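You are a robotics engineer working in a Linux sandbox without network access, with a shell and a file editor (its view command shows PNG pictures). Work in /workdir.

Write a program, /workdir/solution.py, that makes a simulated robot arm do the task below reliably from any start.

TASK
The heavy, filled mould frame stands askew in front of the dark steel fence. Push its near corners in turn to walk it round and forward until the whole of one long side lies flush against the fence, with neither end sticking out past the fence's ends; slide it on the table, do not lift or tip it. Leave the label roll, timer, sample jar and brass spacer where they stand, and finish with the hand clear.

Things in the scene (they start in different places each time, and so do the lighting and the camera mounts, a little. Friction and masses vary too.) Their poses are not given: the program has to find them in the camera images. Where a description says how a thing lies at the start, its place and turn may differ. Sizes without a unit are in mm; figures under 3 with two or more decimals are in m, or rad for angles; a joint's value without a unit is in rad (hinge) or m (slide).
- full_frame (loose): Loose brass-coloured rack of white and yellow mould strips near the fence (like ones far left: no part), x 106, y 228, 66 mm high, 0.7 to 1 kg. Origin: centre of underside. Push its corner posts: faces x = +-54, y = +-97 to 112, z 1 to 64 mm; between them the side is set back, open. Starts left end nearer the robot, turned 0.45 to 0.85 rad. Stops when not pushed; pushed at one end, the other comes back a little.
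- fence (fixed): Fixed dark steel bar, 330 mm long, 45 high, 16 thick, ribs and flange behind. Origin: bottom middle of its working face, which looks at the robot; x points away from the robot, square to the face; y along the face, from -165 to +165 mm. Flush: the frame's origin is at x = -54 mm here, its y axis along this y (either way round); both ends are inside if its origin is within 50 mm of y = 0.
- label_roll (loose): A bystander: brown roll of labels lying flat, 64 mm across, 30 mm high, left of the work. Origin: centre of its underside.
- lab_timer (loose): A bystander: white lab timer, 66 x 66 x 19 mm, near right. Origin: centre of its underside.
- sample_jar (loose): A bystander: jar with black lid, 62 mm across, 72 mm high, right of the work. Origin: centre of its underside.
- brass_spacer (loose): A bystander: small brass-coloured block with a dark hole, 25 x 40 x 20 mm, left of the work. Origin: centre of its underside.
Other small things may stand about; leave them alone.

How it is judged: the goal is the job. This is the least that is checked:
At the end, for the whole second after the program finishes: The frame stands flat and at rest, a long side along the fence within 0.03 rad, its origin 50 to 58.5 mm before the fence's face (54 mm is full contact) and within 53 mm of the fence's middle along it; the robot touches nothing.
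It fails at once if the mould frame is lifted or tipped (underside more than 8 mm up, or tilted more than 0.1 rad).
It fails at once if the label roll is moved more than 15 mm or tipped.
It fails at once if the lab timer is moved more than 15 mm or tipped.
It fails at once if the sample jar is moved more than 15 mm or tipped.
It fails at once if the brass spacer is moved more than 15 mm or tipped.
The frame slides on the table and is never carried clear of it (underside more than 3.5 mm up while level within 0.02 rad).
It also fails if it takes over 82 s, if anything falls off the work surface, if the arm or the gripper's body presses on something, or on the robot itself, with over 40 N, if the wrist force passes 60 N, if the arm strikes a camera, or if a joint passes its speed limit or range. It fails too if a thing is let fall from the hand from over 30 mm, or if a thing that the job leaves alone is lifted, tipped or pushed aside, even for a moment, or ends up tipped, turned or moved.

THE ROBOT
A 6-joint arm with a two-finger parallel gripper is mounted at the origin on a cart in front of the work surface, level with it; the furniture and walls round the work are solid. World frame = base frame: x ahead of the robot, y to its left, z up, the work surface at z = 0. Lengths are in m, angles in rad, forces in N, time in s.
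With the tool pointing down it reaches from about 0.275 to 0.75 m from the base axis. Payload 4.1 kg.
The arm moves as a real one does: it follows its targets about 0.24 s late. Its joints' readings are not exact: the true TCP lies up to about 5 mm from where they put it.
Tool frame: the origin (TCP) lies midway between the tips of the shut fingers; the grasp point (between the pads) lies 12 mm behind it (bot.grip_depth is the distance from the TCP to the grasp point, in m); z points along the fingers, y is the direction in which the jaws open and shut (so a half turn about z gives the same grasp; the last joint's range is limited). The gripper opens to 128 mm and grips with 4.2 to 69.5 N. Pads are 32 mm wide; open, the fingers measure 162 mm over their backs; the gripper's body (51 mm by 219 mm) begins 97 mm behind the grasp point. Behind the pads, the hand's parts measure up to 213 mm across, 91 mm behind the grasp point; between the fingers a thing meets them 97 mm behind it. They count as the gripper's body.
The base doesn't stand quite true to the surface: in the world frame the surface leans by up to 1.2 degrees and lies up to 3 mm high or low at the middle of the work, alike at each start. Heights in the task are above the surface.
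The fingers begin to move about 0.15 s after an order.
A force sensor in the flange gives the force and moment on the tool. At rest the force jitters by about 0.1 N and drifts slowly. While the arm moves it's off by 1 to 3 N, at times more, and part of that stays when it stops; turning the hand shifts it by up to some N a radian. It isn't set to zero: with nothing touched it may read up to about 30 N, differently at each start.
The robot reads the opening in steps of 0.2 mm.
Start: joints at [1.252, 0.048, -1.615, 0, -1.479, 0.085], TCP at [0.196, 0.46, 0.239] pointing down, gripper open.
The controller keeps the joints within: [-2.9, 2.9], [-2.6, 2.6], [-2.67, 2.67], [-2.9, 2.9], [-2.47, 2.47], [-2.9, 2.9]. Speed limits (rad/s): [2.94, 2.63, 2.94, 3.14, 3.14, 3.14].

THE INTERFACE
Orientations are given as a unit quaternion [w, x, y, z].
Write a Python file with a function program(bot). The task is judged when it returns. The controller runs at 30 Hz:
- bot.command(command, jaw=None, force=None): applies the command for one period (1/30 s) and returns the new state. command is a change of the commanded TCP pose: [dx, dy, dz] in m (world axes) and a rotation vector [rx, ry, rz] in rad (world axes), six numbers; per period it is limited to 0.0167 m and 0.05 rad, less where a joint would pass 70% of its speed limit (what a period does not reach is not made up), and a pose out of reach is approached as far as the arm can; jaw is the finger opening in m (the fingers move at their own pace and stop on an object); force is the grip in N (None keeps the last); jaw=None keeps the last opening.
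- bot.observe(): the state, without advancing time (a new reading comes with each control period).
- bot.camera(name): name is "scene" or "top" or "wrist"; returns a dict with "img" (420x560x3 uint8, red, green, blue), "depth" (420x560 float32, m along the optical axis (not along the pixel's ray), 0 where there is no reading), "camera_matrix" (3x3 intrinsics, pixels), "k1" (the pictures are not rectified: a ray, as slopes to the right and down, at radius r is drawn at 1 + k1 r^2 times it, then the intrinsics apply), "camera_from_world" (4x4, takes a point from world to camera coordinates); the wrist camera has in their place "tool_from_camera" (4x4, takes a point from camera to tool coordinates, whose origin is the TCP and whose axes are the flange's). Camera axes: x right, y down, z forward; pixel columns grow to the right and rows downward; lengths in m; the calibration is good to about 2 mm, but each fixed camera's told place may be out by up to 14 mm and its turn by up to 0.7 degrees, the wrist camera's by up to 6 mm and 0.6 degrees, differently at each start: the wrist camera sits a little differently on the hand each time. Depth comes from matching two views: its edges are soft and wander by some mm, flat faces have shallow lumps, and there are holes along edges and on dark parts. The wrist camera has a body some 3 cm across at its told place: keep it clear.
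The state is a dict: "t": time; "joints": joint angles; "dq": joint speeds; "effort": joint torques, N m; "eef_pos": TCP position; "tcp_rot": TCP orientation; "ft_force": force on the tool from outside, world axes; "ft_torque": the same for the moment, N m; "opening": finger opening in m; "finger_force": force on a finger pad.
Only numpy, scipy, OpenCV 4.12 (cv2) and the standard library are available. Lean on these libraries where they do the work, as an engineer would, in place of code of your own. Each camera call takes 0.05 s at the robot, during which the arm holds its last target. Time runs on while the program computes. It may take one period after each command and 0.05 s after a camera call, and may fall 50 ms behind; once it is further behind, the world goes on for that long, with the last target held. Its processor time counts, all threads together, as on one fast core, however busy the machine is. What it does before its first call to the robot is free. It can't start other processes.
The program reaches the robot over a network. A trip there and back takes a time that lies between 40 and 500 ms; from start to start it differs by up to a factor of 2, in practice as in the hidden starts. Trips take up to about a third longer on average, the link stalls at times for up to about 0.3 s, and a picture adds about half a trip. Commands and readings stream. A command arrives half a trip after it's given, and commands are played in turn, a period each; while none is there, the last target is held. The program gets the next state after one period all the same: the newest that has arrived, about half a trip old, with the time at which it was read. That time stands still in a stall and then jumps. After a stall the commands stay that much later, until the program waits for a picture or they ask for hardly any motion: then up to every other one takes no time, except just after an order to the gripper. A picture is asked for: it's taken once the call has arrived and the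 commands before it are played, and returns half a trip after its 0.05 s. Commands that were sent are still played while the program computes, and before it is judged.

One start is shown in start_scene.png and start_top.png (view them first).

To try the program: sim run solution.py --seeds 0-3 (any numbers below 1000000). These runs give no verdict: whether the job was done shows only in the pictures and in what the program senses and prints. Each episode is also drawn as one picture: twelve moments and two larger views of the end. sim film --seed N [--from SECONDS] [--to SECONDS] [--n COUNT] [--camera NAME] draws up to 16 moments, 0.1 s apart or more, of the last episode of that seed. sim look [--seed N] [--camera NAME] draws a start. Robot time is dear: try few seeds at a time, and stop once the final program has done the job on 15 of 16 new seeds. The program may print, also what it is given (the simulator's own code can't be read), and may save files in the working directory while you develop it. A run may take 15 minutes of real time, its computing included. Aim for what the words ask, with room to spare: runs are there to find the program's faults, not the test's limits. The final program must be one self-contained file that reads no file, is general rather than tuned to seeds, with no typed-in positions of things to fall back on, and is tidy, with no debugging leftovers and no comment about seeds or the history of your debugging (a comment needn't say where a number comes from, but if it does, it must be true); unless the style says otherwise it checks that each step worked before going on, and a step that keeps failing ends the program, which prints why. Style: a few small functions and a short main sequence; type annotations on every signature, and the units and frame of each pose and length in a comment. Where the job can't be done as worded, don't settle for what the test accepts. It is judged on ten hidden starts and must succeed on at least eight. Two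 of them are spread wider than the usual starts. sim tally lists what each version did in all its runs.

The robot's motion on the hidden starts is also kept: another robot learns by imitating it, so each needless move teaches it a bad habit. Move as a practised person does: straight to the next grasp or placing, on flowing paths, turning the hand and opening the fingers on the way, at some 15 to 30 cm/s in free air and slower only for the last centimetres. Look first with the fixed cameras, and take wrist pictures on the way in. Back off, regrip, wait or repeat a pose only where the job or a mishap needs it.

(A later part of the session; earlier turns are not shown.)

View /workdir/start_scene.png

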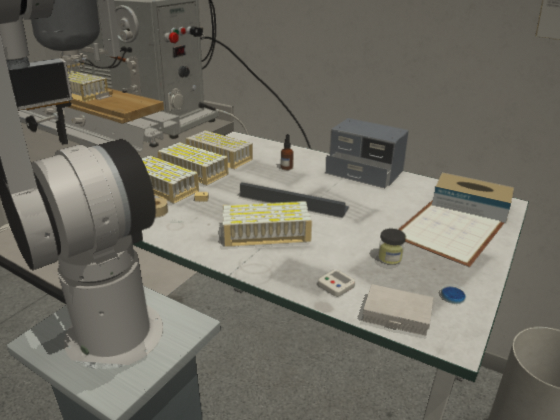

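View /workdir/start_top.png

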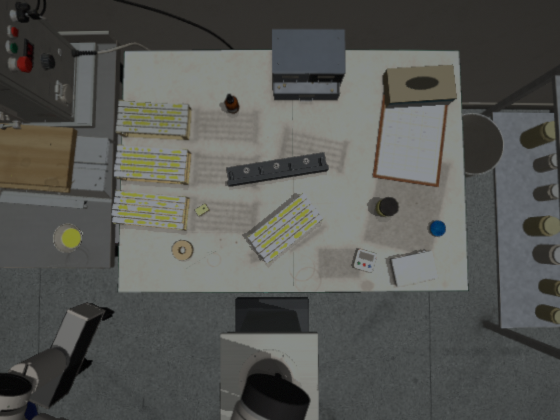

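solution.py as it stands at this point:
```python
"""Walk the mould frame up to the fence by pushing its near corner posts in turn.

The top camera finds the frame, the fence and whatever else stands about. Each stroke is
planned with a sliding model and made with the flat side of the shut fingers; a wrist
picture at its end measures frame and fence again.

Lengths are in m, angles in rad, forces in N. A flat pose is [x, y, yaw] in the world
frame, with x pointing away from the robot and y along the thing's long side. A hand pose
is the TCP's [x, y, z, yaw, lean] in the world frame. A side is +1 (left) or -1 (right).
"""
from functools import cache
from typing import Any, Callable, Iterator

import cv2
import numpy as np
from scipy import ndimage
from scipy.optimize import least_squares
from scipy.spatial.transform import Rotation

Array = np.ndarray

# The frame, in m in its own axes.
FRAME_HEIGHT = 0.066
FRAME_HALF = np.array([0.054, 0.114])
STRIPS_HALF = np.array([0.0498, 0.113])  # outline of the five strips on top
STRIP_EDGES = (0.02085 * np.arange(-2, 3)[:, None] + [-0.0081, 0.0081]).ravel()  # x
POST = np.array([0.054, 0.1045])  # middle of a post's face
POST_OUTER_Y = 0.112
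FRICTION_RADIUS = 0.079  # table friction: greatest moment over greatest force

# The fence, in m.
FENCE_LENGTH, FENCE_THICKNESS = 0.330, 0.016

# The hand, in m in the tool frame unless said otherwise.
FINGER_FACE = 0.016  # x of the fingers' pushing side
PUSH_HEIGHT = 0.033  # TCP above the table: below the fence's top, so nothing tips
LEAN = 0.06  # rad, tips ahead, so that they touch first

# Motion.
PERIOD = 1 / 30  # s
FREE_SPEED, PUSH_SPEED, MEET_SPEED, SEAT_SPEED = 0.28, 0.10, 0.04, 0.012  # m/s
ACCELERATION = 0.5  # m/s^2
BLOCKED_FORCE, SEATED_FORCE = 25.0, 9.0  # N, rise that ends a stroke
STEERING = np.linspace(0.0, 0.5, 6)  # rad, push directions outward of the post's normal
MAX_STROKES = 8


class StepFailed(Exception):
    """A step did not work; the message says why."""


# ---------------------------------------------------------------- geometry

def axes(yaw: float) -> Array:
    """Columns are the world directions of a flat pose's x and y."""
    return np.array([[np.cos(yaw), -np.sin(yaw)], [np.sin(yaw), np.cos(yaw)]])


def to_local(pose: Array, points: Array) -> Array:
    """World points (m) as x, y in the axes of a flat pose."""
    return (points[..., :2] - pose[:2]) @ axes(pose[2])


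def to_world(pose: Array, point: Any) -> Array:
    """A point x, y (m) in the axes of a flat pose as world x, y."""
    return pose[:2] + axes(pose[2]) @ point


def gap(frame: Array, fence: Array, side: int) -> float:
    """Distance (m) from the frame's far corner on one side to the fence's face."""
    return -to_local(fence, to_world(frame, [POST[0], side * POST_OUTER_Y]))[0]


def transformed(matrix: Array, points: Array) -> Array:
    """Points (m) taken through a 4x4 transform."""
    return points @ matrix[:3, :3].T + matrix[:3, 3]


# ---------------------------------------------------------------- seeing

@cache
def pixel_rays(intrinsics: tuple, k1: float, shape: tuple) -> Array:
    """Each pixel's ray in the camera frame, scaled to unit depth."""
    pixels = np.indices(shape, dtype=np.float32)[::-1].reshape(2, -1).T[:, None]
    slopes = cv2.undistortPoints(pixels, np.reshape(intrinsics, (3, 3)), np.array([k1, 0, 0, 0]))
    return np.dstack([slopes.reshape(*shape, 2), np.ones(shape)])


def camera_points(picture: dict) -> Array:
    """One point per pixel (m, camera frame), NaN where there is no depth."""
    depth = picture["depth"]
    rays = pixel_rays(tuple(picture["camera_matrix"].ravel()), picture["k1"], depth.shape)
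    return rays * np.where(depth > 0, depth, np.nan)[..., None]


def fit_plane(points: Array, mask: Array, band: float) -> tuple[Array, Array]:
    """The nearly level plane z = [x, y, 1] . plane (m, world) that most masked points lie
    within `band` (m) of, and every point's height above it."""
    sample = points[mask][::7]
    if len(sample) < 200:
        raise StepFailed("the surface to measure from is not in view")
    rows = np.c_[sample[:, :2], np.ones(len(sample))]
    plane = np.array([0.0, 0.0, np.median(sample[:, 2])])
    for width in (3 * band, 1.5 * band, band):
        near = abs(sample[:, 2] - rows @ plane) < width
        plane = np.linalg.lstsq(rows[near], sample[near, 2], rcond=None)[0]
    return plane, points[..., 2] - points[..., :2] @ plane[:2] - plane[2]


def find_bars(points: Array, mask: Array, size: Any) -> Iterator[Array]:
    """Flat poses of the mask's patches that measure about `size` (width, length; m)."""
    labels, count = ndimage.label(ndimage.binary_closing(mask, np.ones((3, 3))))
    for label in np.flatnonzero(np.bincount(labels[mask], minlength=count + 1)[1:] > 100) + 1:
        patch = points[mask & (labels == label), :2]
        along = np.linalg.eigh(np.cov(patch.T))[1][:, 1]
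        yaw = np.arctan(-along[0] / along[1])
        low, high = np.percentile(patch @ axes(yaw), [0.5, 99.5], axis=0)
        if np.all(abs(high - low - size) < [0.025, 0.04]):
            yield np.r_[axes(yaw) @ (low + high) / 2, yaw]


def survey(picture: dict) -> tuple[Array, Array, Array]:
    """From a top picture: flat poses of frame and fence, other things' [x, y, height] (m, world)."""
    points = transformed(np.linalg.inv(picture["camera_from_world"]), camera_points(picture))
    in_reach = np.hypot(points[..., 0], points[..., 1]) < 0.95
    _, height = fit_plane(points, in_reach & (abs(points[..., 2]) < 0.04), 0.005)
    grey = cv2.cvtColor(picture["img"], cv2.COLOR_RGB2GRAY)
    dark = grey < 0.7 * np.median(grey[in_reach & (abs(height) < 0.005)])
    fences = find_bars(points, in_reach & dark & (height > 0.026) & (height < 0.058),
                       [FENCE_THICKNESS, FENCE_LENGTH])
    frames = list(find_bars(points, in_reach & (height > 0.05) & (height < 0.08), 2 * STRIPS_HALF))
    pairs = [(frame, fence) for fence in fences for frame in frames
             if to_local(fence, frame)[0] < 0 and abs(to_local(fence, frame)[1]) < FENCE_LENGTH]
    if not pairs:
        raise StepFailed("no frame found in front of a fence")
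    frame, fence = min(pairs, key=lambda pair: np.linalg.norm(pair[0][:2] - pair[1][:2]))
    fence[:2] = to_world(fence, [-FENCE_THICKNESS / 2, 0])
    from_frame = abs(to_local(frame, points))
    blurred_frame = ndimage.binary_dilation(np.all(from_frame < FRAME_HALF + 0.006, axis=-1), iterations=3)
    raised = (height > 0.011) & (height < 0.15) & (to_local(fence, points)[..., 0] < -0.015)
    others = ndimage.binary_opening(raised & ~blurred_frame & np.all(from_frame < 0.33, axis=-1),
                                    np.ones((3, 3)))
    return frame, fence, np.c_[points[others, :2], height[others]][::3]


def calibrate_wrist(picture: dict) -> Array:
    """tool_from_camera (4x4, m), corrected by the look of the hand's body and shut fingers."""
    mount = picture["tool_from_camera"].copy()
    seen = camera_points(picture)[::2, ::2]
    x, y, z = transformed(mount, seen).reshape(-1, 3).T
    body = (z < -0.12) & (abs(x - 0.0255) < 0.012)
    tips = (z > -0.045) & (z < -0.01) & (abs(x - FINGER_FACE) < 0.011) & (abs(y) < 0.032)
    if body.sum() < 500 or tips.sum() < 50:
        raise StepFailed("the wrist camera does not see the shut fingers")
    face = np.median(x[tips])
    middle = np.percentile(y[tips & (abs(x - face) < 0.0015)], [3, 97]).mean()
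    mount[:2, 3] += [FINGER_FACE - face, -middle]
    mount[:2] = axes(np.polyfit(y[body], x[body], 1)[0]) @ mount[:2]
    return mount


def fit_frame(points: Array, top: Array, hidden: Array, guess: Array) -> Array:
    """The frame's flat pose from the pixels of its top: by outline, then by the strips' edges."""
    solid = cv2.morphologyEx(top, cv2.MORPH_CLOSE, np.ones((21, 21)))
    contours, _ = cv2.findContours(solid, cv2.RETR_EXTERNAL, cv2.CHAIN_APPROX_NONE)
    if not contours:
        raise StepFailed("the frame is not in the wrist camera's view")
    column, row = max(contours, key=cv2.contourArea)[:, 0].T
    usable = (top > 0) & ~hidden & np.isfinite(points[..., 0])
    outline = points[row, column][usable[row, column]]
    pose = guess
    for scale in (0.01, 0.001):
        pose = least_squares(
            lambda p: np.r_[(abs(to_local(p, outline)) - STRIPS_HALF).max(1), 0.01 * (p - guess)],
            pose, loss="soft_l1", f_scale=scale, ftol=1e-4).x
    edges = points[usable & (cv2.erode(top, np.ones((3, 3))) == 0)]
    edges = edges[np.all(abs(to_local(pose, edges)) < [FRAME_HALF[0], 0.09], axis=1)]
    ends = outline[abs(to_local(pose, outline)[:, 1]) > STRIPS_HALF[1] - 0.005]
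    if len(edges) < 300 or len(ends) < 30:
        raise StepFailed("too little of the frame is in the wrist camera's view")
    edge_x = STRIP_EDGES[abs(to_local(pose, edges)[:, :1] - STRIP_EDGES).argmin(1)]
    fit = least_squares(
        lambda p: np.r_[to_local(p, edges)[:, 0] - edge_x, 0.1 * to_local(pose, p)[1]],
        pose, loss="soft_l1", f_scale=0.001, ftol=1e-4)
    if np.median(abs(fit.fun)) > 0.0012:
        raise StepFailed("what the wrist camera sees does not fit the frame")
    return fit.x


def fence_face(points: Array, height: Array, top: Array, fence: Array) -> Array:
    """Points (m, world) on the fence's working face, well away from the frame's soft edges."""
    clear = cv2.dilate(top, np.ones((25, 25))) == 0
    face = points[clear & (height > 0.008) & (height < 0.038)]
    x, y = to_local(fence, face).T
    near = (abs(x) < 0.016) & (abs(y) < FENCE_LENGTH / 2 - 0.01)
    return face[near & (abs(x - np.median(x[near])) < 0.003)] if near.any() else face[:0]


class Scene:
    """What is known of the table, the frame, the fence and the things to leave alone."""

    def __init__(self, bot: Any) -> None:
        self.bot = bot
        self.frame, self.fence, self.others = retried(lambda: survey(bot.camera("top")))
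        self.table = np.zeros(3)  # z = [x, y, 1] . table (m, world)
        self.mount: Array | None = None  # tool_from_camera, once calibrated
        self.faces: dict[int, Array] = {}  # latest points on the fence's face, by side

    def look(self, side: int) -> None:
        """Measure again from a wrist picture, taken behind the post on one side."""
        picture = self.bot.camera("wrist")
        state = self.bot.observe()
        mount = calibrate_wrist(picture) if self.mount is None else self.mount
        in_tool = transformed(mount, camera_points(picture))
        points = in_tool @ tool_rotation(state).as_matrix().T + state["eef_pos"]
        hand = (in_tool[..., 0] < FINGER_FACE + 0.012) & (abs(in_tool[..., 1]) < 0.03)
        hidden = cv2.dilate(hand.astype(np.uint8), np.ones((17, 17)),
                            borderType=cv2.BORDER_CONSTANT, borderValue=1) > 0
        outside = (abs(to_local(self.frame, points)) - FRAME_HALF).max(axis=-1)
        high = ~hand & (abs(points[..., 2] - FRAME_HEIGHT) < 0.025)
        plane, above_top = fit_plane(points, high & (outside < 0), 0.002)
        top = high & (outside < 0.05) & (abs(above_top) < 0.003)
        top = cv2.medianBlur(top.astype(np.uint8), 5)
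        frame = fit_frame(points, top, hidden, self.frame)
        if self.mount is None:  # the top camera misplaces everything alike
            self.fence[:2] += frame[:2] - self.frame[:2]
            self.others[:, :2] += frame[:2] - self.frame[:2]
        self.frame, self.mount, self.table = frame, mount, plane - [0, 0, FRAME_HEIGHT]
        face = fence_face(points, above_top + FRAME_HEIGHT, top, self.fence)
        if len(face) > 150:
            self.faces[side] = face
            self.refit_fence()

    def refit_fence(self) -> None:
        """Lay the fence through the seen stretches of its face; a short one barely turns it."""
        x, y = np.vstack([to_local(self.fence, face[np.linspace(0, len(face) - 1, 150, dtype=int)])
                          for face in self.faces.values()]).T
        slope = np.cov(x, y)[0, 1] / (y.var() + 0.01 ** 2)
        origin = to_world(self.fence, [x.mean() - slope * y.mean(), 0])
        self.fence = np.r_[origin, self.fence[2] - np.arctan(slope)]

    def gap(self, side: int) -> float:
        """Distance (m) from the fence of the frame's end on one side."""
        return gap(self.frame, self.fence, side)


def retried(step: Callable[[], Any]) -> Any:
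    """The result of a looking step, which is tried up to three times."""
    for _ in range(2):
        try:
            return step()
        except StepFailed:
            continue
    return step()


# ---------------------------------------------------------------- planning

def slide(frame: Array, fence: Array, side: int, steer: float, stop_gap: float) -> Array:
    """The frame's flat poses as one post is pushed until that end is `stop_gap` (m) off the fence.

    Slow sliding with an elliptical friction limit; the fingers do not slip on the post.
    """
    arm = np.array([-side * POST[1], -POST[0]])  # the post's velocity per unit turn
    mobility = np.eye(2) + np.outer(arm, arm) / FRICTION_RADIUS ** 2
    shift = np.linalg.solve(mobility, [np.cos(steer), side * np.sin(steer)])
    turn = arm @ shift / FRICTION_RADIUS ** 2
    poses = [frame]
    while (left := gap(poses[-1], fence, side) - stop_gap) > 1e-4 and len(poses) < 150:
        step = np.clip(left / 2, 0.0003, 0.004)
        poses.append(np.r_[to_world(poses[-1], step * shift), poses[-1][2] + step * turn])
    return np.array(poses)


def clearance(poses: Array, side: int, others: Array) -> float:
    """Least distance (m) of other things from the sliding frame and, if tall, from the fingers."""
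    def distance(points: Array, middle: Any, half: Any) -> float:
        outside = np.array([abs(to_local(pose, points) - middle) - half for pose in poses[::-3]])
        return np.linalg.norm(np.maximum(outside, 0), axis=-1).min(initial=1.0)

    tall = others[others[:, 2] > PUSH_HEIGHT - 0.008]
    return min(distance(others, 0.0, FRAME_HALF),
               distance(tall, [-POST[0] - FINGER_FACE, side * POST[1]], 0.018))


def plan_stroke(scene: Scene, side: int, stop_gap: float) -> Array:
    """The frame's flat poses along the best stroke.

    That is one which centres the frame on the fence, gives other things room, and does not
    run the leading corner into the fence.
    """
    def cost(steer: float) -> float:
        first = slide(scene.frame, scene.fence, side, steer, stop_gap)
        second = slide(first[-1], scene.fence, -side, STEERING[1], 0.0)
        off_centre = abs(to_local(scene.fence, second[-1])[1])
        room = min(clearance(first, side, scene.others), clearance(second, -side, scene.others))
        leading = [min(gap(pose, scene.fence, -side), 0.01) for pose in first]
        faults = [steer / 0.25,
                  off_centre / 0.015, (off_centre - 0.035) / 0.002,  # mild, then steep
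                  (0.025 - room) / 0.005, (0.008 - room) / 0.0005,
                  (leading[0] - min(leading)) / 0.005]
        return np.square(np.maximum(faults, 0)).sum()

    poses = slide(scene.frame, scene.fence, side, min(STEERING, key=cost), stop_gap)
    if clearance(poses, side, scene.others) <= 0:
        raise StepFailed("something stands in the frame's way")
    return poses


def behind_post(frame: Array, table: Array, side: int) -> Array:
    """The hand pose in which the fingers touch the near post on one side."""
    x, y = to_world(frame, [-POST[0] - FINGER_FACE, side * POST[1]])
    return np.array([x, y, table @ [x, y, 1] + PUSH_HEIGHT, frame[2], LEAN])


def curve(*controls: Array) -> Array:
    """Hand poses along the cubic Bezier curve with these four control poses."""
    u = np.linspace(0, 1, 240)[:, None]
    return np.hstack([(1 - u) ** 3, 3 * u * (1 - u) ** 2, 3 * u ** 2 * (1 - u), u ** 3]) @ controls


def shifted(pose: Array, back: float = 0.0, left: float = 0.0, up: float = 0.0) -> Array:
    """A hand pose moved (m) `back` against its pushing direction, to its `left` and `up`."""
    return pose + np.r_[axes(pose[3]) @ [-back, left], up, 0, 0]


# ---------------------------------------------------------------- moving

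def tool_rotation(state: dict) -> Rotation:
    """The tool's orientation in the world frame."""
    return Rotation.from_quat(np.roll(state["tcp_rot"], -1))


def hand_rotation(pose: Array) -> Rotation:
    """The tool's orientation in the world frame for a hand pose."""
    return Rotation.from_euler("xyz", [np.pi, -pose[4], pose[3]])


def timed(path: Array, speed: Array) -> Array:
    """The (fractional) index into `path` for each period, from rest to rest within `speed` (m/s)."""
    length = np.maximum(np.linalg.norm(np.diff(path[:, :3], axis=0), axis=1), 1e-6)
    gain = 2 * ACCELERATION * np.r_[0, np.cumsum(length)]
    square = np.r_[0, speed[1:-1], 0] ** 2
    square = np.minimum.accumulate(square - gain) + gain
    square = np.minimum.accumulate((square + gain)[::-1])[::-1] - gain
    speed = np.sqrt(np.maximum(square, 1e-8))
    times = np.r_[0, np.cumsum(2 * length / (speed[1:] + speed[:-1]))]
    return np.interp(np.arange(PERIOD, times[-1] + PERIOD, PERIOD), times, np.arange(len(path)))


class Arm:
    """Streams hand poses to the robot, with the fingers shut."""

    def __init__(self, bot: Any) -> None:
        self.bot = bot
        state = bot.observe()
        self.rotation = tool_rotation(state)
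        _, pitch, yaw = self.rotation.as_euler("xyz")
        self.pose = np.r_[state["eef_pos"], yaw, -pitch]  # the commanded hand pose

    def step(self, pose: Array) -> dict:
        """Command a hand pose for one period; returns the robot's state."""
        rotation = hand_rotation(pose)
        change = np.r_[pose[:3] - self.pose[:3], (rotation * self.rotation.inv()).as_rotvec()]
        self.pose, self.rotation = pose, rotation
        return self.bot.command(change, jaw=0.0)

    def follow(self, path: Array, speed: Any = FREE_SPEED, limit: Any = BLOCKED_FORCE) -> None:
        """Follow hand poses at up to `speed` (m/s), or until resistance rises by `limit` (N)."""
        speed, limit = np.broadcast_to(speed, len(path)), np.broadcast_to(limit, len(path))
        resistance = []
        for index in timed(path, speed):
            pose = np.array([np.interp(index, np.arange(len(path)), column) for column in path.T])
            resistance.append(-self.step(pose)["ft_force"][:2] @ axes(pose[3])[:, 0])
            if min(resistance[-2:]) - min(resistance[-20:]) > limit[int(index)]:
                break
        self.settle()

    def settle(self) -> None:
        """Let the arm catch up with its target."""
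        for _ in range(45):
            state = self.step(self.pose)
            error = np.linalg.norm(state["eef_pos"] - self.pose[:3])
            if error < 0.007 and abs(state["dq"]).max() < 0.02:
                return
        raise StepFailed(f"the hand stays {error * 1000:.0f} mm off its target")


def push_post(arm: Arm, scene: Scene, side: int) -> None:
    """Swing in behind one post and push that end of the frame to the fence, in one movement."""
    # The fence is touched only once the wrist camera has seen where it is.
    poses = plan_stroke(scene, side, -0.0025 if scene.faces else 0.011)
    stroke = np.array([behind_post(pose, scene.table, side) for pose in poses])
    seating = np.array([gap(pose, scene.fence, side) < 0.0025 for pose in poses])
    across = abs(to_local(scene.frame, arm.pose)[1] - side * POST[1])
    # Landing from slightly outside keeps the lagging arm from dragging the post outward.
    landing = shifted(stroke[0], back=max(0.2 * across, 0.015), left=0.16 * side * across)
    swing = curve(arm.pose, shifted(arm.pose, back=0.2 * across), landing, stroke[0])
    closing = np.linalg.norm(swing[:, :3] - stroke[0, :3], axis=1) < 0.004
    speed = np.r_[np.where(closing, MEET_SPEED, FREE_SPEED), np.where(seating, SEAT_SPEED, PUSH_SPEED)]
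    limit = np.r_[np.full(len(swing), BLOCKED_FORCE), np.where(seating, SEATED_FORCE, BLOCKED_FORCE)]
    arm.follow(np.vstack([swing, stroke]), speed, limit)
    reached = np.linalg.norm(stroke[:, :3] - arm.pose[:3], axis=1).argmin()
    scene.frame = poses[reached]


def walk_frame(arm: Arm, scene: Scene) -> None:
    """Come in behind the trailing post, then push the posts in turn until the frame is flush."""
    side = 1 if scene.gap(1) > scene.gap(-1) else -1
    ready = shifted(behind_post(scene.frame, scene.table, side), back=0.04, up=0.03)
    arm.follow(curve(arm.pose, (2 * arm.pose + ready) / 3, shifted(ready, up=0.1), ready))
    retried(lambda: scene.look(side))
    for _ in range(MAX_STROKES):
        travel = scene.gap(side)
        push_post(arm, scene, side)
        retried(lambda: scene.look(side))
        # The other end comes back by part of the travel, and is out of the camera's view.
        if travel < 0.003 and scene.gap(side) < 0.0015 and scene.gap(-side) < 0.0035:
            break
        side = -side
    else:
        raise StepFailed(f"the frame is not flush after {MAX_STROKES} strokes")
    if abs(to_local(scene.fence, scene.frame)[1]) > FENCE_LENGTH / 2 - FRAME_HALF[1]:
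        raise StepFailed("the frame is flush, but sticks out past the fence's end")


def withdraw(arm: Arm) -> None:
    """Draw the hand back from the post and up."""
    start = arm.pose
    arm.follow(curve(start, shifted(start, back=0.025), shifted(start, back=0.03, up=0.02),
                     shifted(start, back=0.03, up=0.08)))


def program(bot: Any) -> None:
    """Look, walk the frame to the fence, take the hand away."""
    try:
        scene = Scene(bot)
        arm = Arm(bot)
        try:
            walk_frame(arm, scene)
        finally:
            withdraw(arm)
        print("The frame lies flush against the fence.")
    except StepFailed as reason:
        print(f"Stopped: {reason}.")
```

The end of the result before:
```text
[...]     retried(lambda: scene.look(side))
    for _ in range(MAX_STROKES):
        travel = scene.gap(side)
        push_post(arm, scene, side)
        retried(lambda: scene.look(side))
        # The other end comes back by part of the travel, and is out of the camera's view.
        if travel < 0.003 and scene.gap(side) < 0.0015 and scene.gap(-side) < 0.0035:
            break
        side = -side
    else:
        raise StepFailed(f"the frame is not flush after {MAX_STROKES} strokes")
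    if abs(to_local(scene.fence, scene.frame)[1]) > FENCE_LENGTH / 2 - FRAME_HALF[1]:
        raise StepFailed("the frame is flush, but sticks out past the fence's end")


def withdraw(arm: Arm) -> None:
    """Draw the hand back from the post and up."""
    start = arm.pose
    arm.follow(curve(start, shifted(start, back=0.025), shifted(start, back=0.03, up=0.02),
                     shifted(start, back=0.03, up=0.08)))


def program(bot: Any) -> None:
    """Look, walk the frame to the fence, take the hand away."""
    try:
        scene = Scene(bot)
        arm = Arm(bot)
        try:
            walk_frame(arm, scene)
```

```bash
cd /workdir; python3 - <<'E'
s=open('solution.py').read()
def r(a,b):
    global s
    assert s.count(a)==1,a
    s=s.replace(a,b)
r("(y.var() + 0.01 ** 2)","(y.var() + 0.02 ** 2)")
r("import numpy as np\n","import numpy as np\nfrom numpy.typing import ArrayLike\n")
for n in("point","size","middle","half","speed","limit"): s=s.replace(f"{n}: Any",f"{n}: ArrayLike")
r("limit: ArrayLike = BLOCKED_FORCE) -> None:","\n               limit: ArrayLike = BLOCKED_FORCE) -> None:");s=s.replace("FREE_SPEED, \n","FREE_SPEED,\n")
r("""    speed = np.r_[np.where(closing, MEET_SPEED, FREE_SPEED), np.where(seating, SEAT_SPEED, PUSH_SPEED)]
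    limit = np.r_[np.full(len(swing), BLOCKED_FORCE), np.where(seating, SEATED_FORCE, BLOCKED_FORCE)]
""","""    speed = np.r_[np.where(closing, MEET_SPEED, FREE_SPEED),
                  np.where(seating, SEAT_SPEED, PUSH_SPEED)]
    limit = np.r_[np.full(len(swing), BLOCKED_FORCE),
                  np.where(seating, SEATED_FORCE, BLOCKED_FORCE)]
""")
r("    # The fence is touched only once the wrist camera has seen where it is.\n","    # Stop 11 mm short until the wrist camera has seen the fence; then press 2.5 mm home.\n")
r("    arm = np.array([-side * POST[1], -POST[0]])  # the post's velocity per unit turn\n    mobility = np.eye(2) + np.outer(arm, arm)","    lever = np.array([-side * POST[1], -POST[0]])  # the post's shift per turn (m/rad, frame's axes)\n    mobility = np.eye(2) + np.outer(lever, lever)")
r("turn = arm @ shift","turn = lever @ shift")
r("    scene.frame = poses[reached]\n","    scene.frame = poses[reached]  # a guess for the next look\n")
r("# The other end comes back by part of the travel, and is out of the camera's view.","# The other end is out of view and comes back by part of the travel (m): finish\n        # only after a short stroke.")
r("""        self.frame, self.fence, self.others = retried""","""        # Two flat poses, and points [x, y, height] (m, world).
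        self.frame, self.fence, self.others = retried""")
r("by side\n","by side (m, world)\n")
r('''        print("The frame lies flush against the fence.")
''','''        x, y = 1000 * to_local(scene.fence, scene.frame)
        print(f"The frame lies flush: in the fence's axes x = {x:.1f} mm, y = {y:.0f} mm, "
              f"turn {scene.frame[2] - scene.fence[2]:.3f} rad.")
''')
r("Lengths are in m, angles in rad, forces in N. A flat pose is [x, y, yaw] in the world\nframe, with x pointing away from the robot and y along the thing's long side.","Lengths are in m, angles in rad, forces in N. A flat pose is [x, y, yaw] in the world\nframe; its own x points away from the robot, its own y along the long side.")
open('solution.py','w').write(s)
E
awk 'length>104' solution.py; sim run solution.py --seeds 100-107
```

```text
    blurred_frame = ndimage.binary_dilation(np.all(from_frame < FRAME_HALF + 0.006, axis=-1), iterations=3)
seed 100: ran (16.74 s, 0.13 s of it while the program computed)
  peaks (forces smoothed over 0.04 s; joint_speed as a share of its limit): {'wrist_N': 12.19, 'joint_speed': 0.27}
  printed:
    The frame lies flush: in the fence's axes x = -54.1 mm, y = -3 mm, turn 0.007 rad.
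seed 101: ran (16.98 s, 0.14 s of it while the program computed)
  peaks (forces smoothed over 0.04 s; joint_speed as a share of its limit): {'wrist_N': 9.48, 'joint_speed': 0.27}
  printed:
    The frame lies flush: in the fence's axes x = -53.7 mm, y = 1 mm, turn 0.005 rad.
seed 102: ran (17.22 s, 0.2 s of it while the program computed)
  peaks (forces smoothed over 0.04 s; joint_speed as a share of its limit): {'wrist_N': 12.5, 'joint_speed': 0.29}
  printed:
    The frame lies flush: in the fence's axes x = -54.0 mm, y = -9 mm, turn 0.005 rad.
seed 103: ran (16.95 s, 0.14 s of it while the program computed)
  peaks (forces smoothed over 0.04 s; joint_speed as a share of its limit): {'wrist_N': 12.82, 'joint_speed': 0.29}
  printed:
    The frame lies flush: in the fence's axes x = -54.1 mm, y = -10 mm, turn 0.007 rad.
seed 104: ran (17.11 s, 0.13 s of it while the program computed)
  peaks (forces smoothed over 0.04 s; joint_speed as a share of its limit): {'wrist_N': 16.15, 'joint_speed': 0.25}
  printed:
    The frame lies flush: in the fence's axes x = -54.6 mm, y = -6 mm, turn 0.008 rad.
seed 105: ran (16.97 s, 0.14 s of it while the program computed)
  peaks (forces smoothed over 0.04 s; joint_speed as a share of its limit): {'wrist_N': 11.92, 'joint_speed': 0.24}
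  printed:
    The frame lies flush: in the fence's axes x = -54.2 mm, y = -15 mm, turn 0.008 rad.
seed 106: ran (17.19 s, 0.15 s of it while the program computed)
  peaks (forces smoothed over 0.04 s; joint_speed as a share of its limit): {'wrist_N': 15.88, 'joint_speed': 0.3}
  printed:
    The frame lies flush: in the fence's axes x = -54.2 mm, y = -12 mm, turn 0.008 rad.
seed 107: ran (18.72 s, 0.08 s of it while the program computed)
  peaks (forces smoothed over 0.04 s; joint_speed as a share of its limit): {'wrist_N': 15.63, 'joint_speed': 0.33}
  printed:
    The frame lies flush: in the fence's axes x = -54.5 mm, y = 1 mm, turn 0.007 rad.
seed 100 drawn, picture: /workdir/pics/film_50_100.png
seed 101 drawn, picture: /workdir/pics/film_50_101.png
seed 102 drawn, picture: /workdir/pics/film_50_102.png
seed 103 drawn, picture: /workdir/pics/film_50_103.png
seed 104 drawn, picture: /workdir/pics/film_50_104.png
seed 105 drawn, picture: /workdir/pics/film_50_105.png
seed 106 drawn, picture: /workdir/pics/film_50_106.png
seed 107 drawn, picture: /workdir/pics/film_50_107.png
8 run
```

```bash
cd /workdir; sim run solution.py --seeds 108-115 | grep -v drawn; for s in $(seq 100 115); do sim film --seed $s --n 2 --camera top; done > films.txt; cat films.txt | head -3; python3 -c "
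import cv2;print(cv2.imread(open('films.txt').read().split()[1]).shape)"
```

View /workdir/pics/film_50_107.png

```text
seed 108: ran (17.92 s, 0.21 s of it while the program computed)
  peaks (forces smoothed over 0.04 s; joint_speed as a share of its limit): {'wrist_N': 11.56, 'joint_speed': 0.28}
  printed:
    The frame lies flush: in the fence's axes x = -54.2 mm, y = -10 mm, turn 0.007 rad.
seed 109: ran (17.77 s, 0.14 s of it while the program computed)
  peaks (forces smoothed over 0.04 s; joint_speed as a share of its limit): {'wrist_N': 15.4, 'joint_speed': 0.3}
  printed:
    The frame lies flush: in the fence's axes x = -54.3 mm, y = -10 mm, turn 0.007 rad.
seed 110: ran (17.2 s, 0.15 s of it while the program computed)
  peaks (forces smoothed over 0.04 s; joint_speed as a share of its limit): {'wrist_N': 9.8, 'joint_speed': 0.27}
  printed:
    The frame lies flush: in the fence's axes x = -54.2 mm, y = 1 mm, turn 0.005 rad.
seed 111: ran (17.94 s, 0.17 s of it while the program computed)
  peaks (forces smoothed over 0.04 s; joint_speed as a share of its limit): {'wrist_N': 13.13, 'joint_speed': 0.32}
  printed:
    The frame lies flush: in the fence's axes x = -54.2 mm, y = -7 mm, turn 0.007 rad.
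seed 112: ran (17.87 s, 0.13 s of it while the program computed)
  peaks (forces smoothed over 0.04 s; joint_speed as a share of its limit): {'wrist_N': 11.45, 'joint_speed': 0.27}
  printed:
    The frame lies flush: in the fence's axes x = -54.2 mm, y = -8 mm, turn 0.009 rad.
seed 113: ran (17.06 s, 0.08 s of it while the program computed)
  peaks (forces smoothed over 0.04 s; joint_speed as a share of its limit): {'wrist_N': 11.49, 'joint_speed': 0.31}
  printed:
    The frame lies flush: in the fence's axes x = -54.0 mm, y = -2 mm, turn 0.004 rad.
seed 114: ran (16.67 s, 0.13 s of it while the program computed)
  peaks (forces smoothed over 0.04 s; joint_speed as a share of its limit): {'wrist_N': 10.88, 'joint_speed': 0.32}
  printed:
    The frame lies flush: in the fence's axes x = -54.4 mm, y = -8 mm, turn 0.008 rad.
seed 115: ran (18.16 s, 0.19 s of it while the program computed)
  peaks (forces smoothed over 0.04 s; joint_speed as a share of its limit): {'wrist_N': 12.76, 'joint_speed': 0.31}
  printed:
    The frame lies flush: in the fence's axes x = -54.4 mm, y = -17 mm, turn 0.005 rad.
8 run
picture: /workdir/pics/part_1_100.png
picture: /workdir/pics/part_2_101.png
picture: /workdir/pics/part_3_102.png
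(450, 1200, 3)
```

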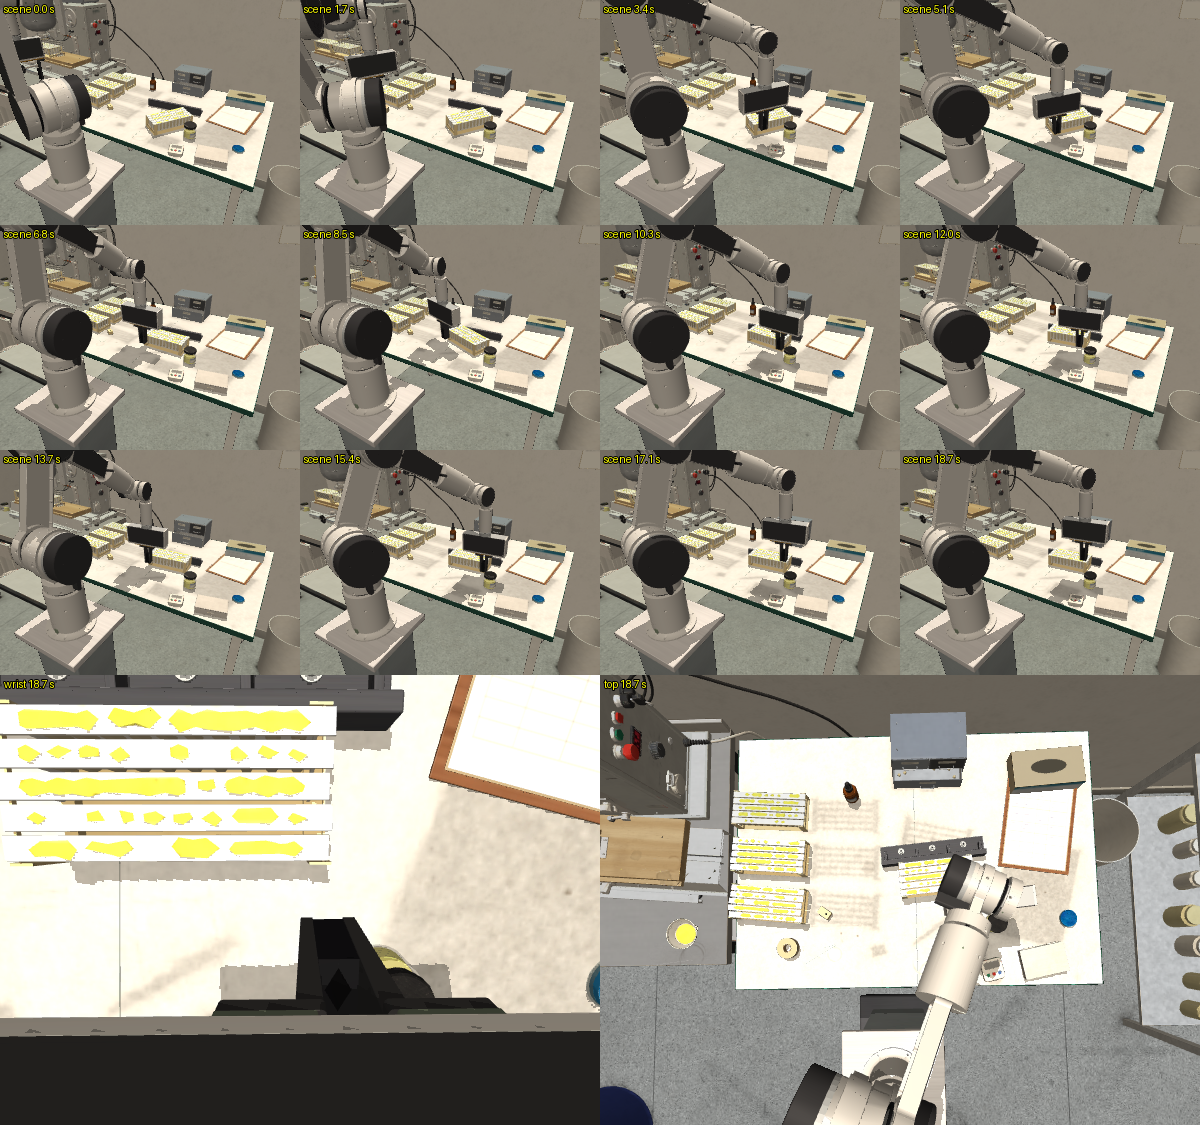

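```bash
cd /workdir; for s in $(seq 100 115); do sim film --seed $s --n 2 --camera scene; done > films2.txt; python3 - <<'E'
import cv2,numpy as np
for fn,out,sl,k in(('films.txt','a.png',np.s_[130:330,130:450],1.5),('films2.txt','b.png',np.s_[170:330,140:460],1.5)):
    T=[]
    for l in open(fn):
        g=cv2.cvtColor(cv2.imread(l.split()[1]),cv2.COLOR_BGR2GRAY);a,b=g[:,:600],g[:,600:]
        T.append(cv2.resize(np.dstack([b,b,a])[sl],None,fx=k,fy=k,interpolation=cv2.INTER_CUBIC))
    cv2.imwrite(out,np.vstack([np.hstack(T[i:i+4]) for i in range(0,16,4)]))
E
sim film --seed 107 --from 8.6 --to 10.4 --n 9 --camera wrist
```

View /workdir/a.png

View /workdir/b.png

```text
picture: /workdir/pics/part_33_107.png
```

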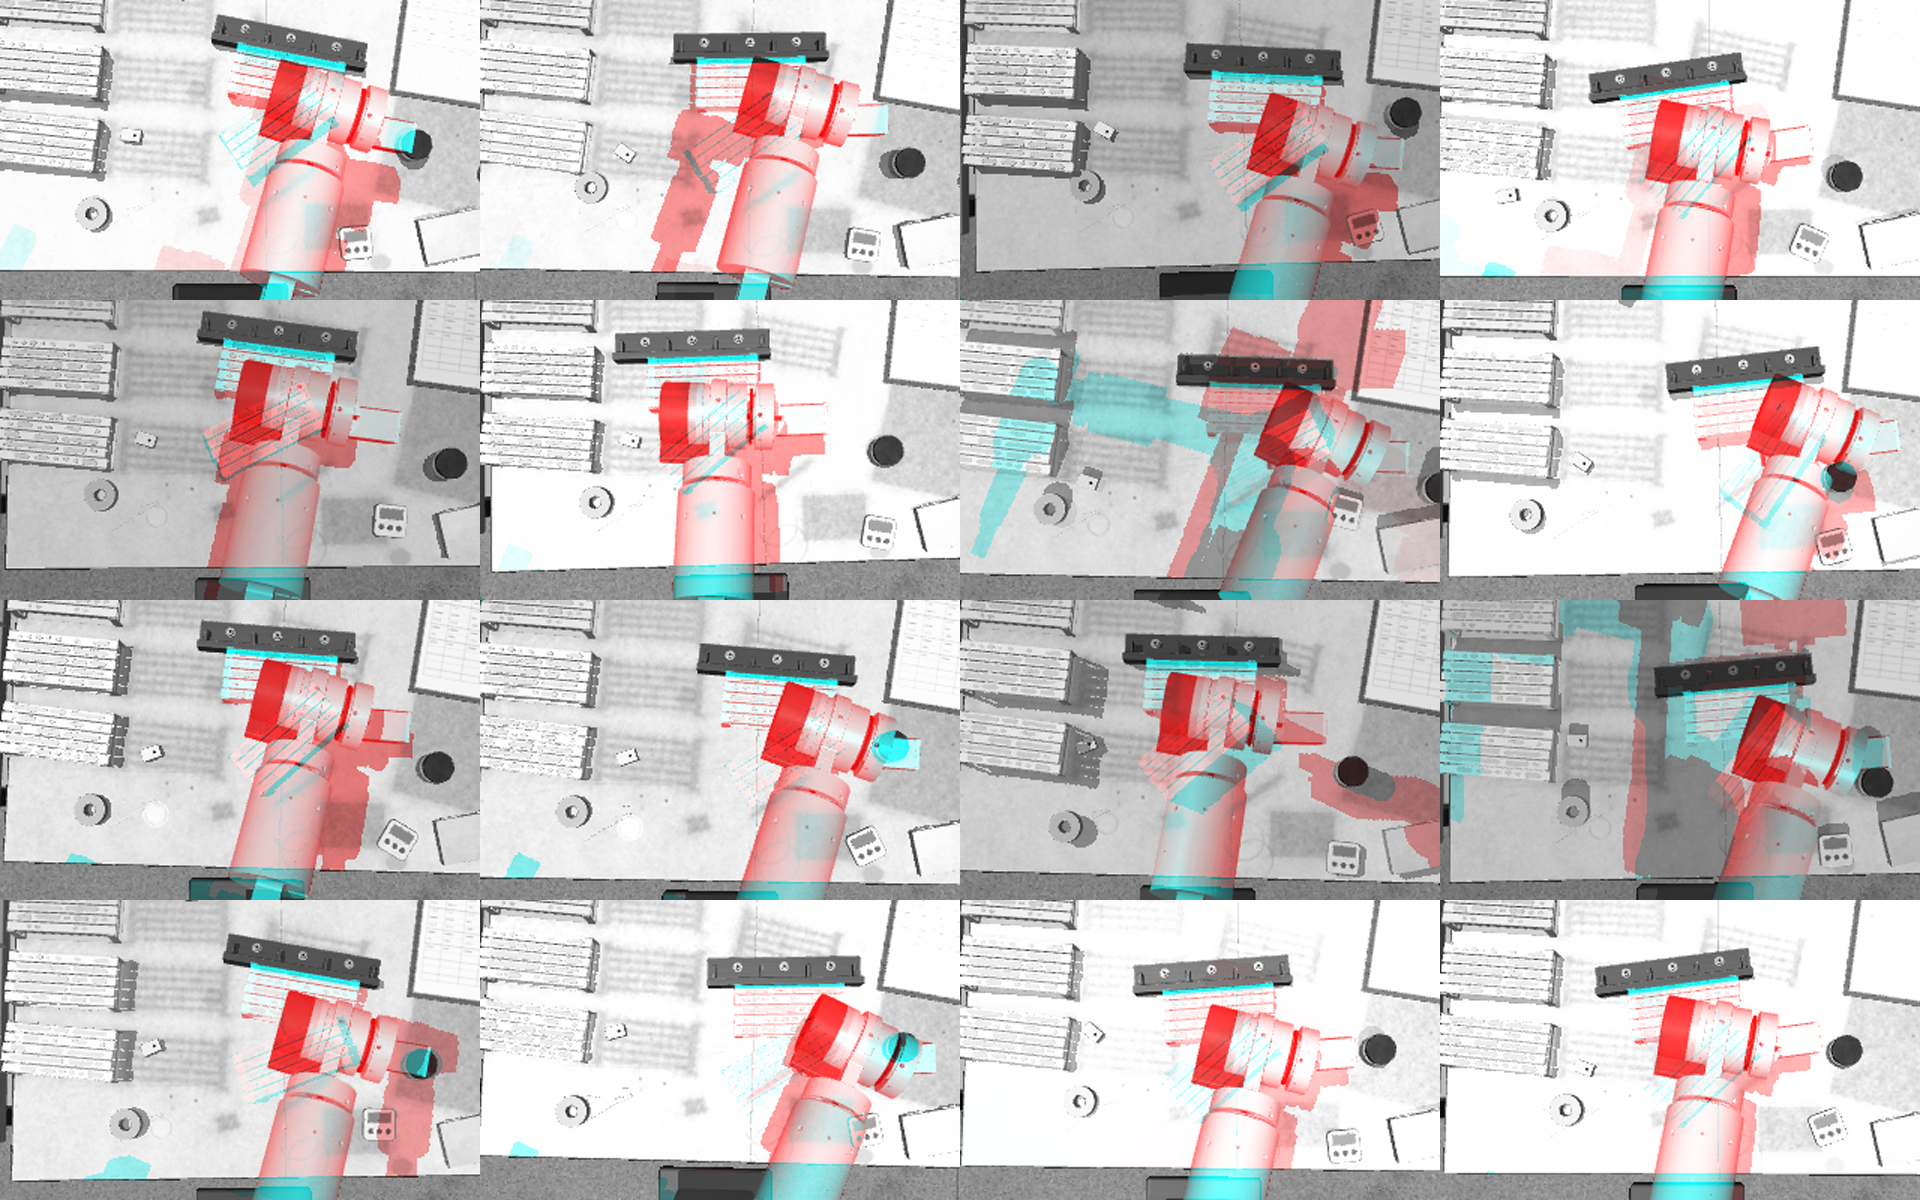

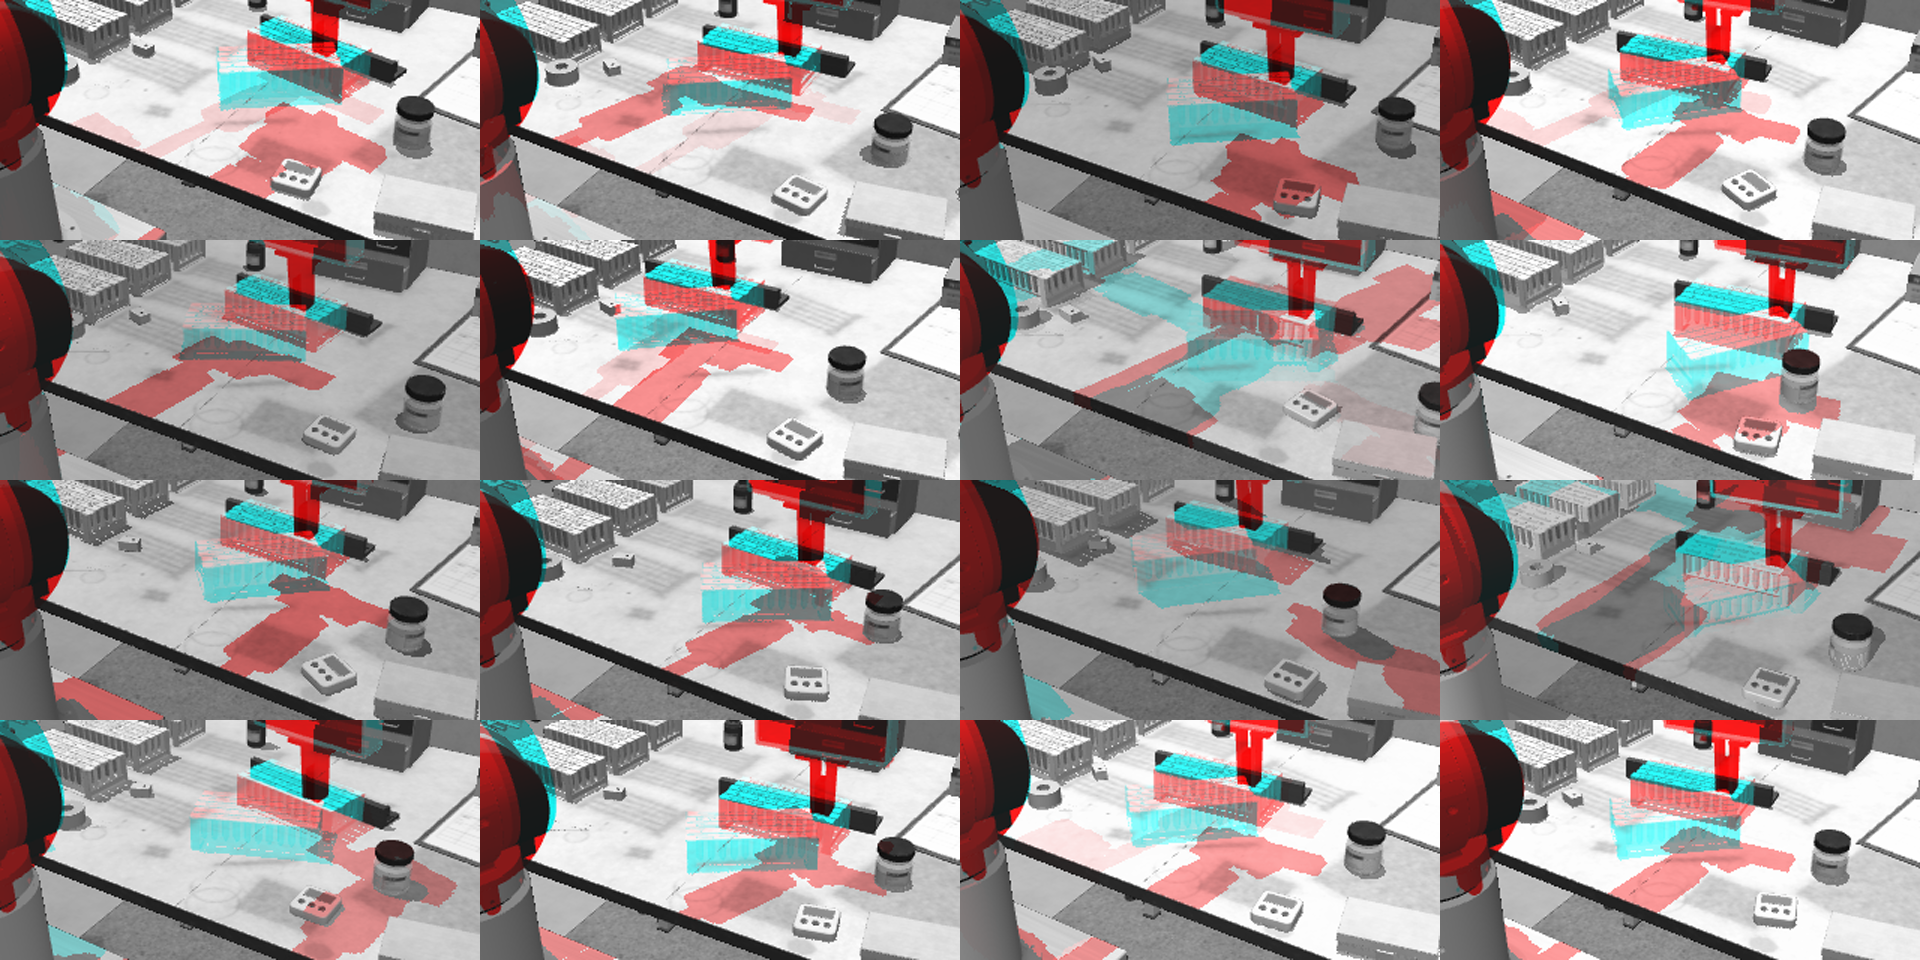

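```bash
cd /workdir; sim run solution.py --seeds 21; sim tally | tail -8; grep -nE "seed|debug|open\(|pickle" solution.py; rm -rf data exp.py sol_off.py __pycache__
```

```text
seed 21: ran (5.63 s, 0.08 s of it while the program computed)
  peaks (forces smoothed over 0.04 s; joint_speed as a share of its limit): {'wrist_N': 1.06, 'joint_speed': 0.22}
  printed:
    Stopped: something stands in the frame's way.
seed 21 drawn, picture: /workdir/pics/film_59_21.png
1 run
version 3, exp.py: 1 runs, on seeds 1; peak wrist force 23 N, highest fall 0 mm, largest shift of a thing to be left alone 0 mm
version 4, cap.py: 20 runs, on seeds 6-25; peak wrist force 0 N, highest fall 0 mm, largest shift of a thing to be left alone 0 mm
version 5, dev.py: 3 runs, on seeds 0-2; peak wrist force 8 N, highest fall 0 mm, largest shift of a thing to be left alone 0 mm
version 6, dev.py: 3 runs, on seeds 3-5; peak wrist force 15 N, highest fall 0 mm, largest shift of a thing to be left alone 0 mm
version 7, dev.py: 3 runs, on seeds 16,24-25; peak wrist force 14 N, highest fall 0 mm, largest shift of a thing to be left alone 0 mm
version 8, dev.py: 3 runs, on seeds 20,24-25; peak wrist force 14 N, highest fall 0 mm, largest shift of a thing to be left alone 0 mm
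version 9, dev.py: 2 runs, on seeds 5,20; peak wrist force 11 N, highest fall 0 mm, largest shift of a thing to be left alone 0 mm
version 10, solution.py as it stands: 17 runs, on seeds 21,100-115; peak wrist force 16 N, highest fall 0 mm, largest shift of a thing to be left alone 0 mm
```

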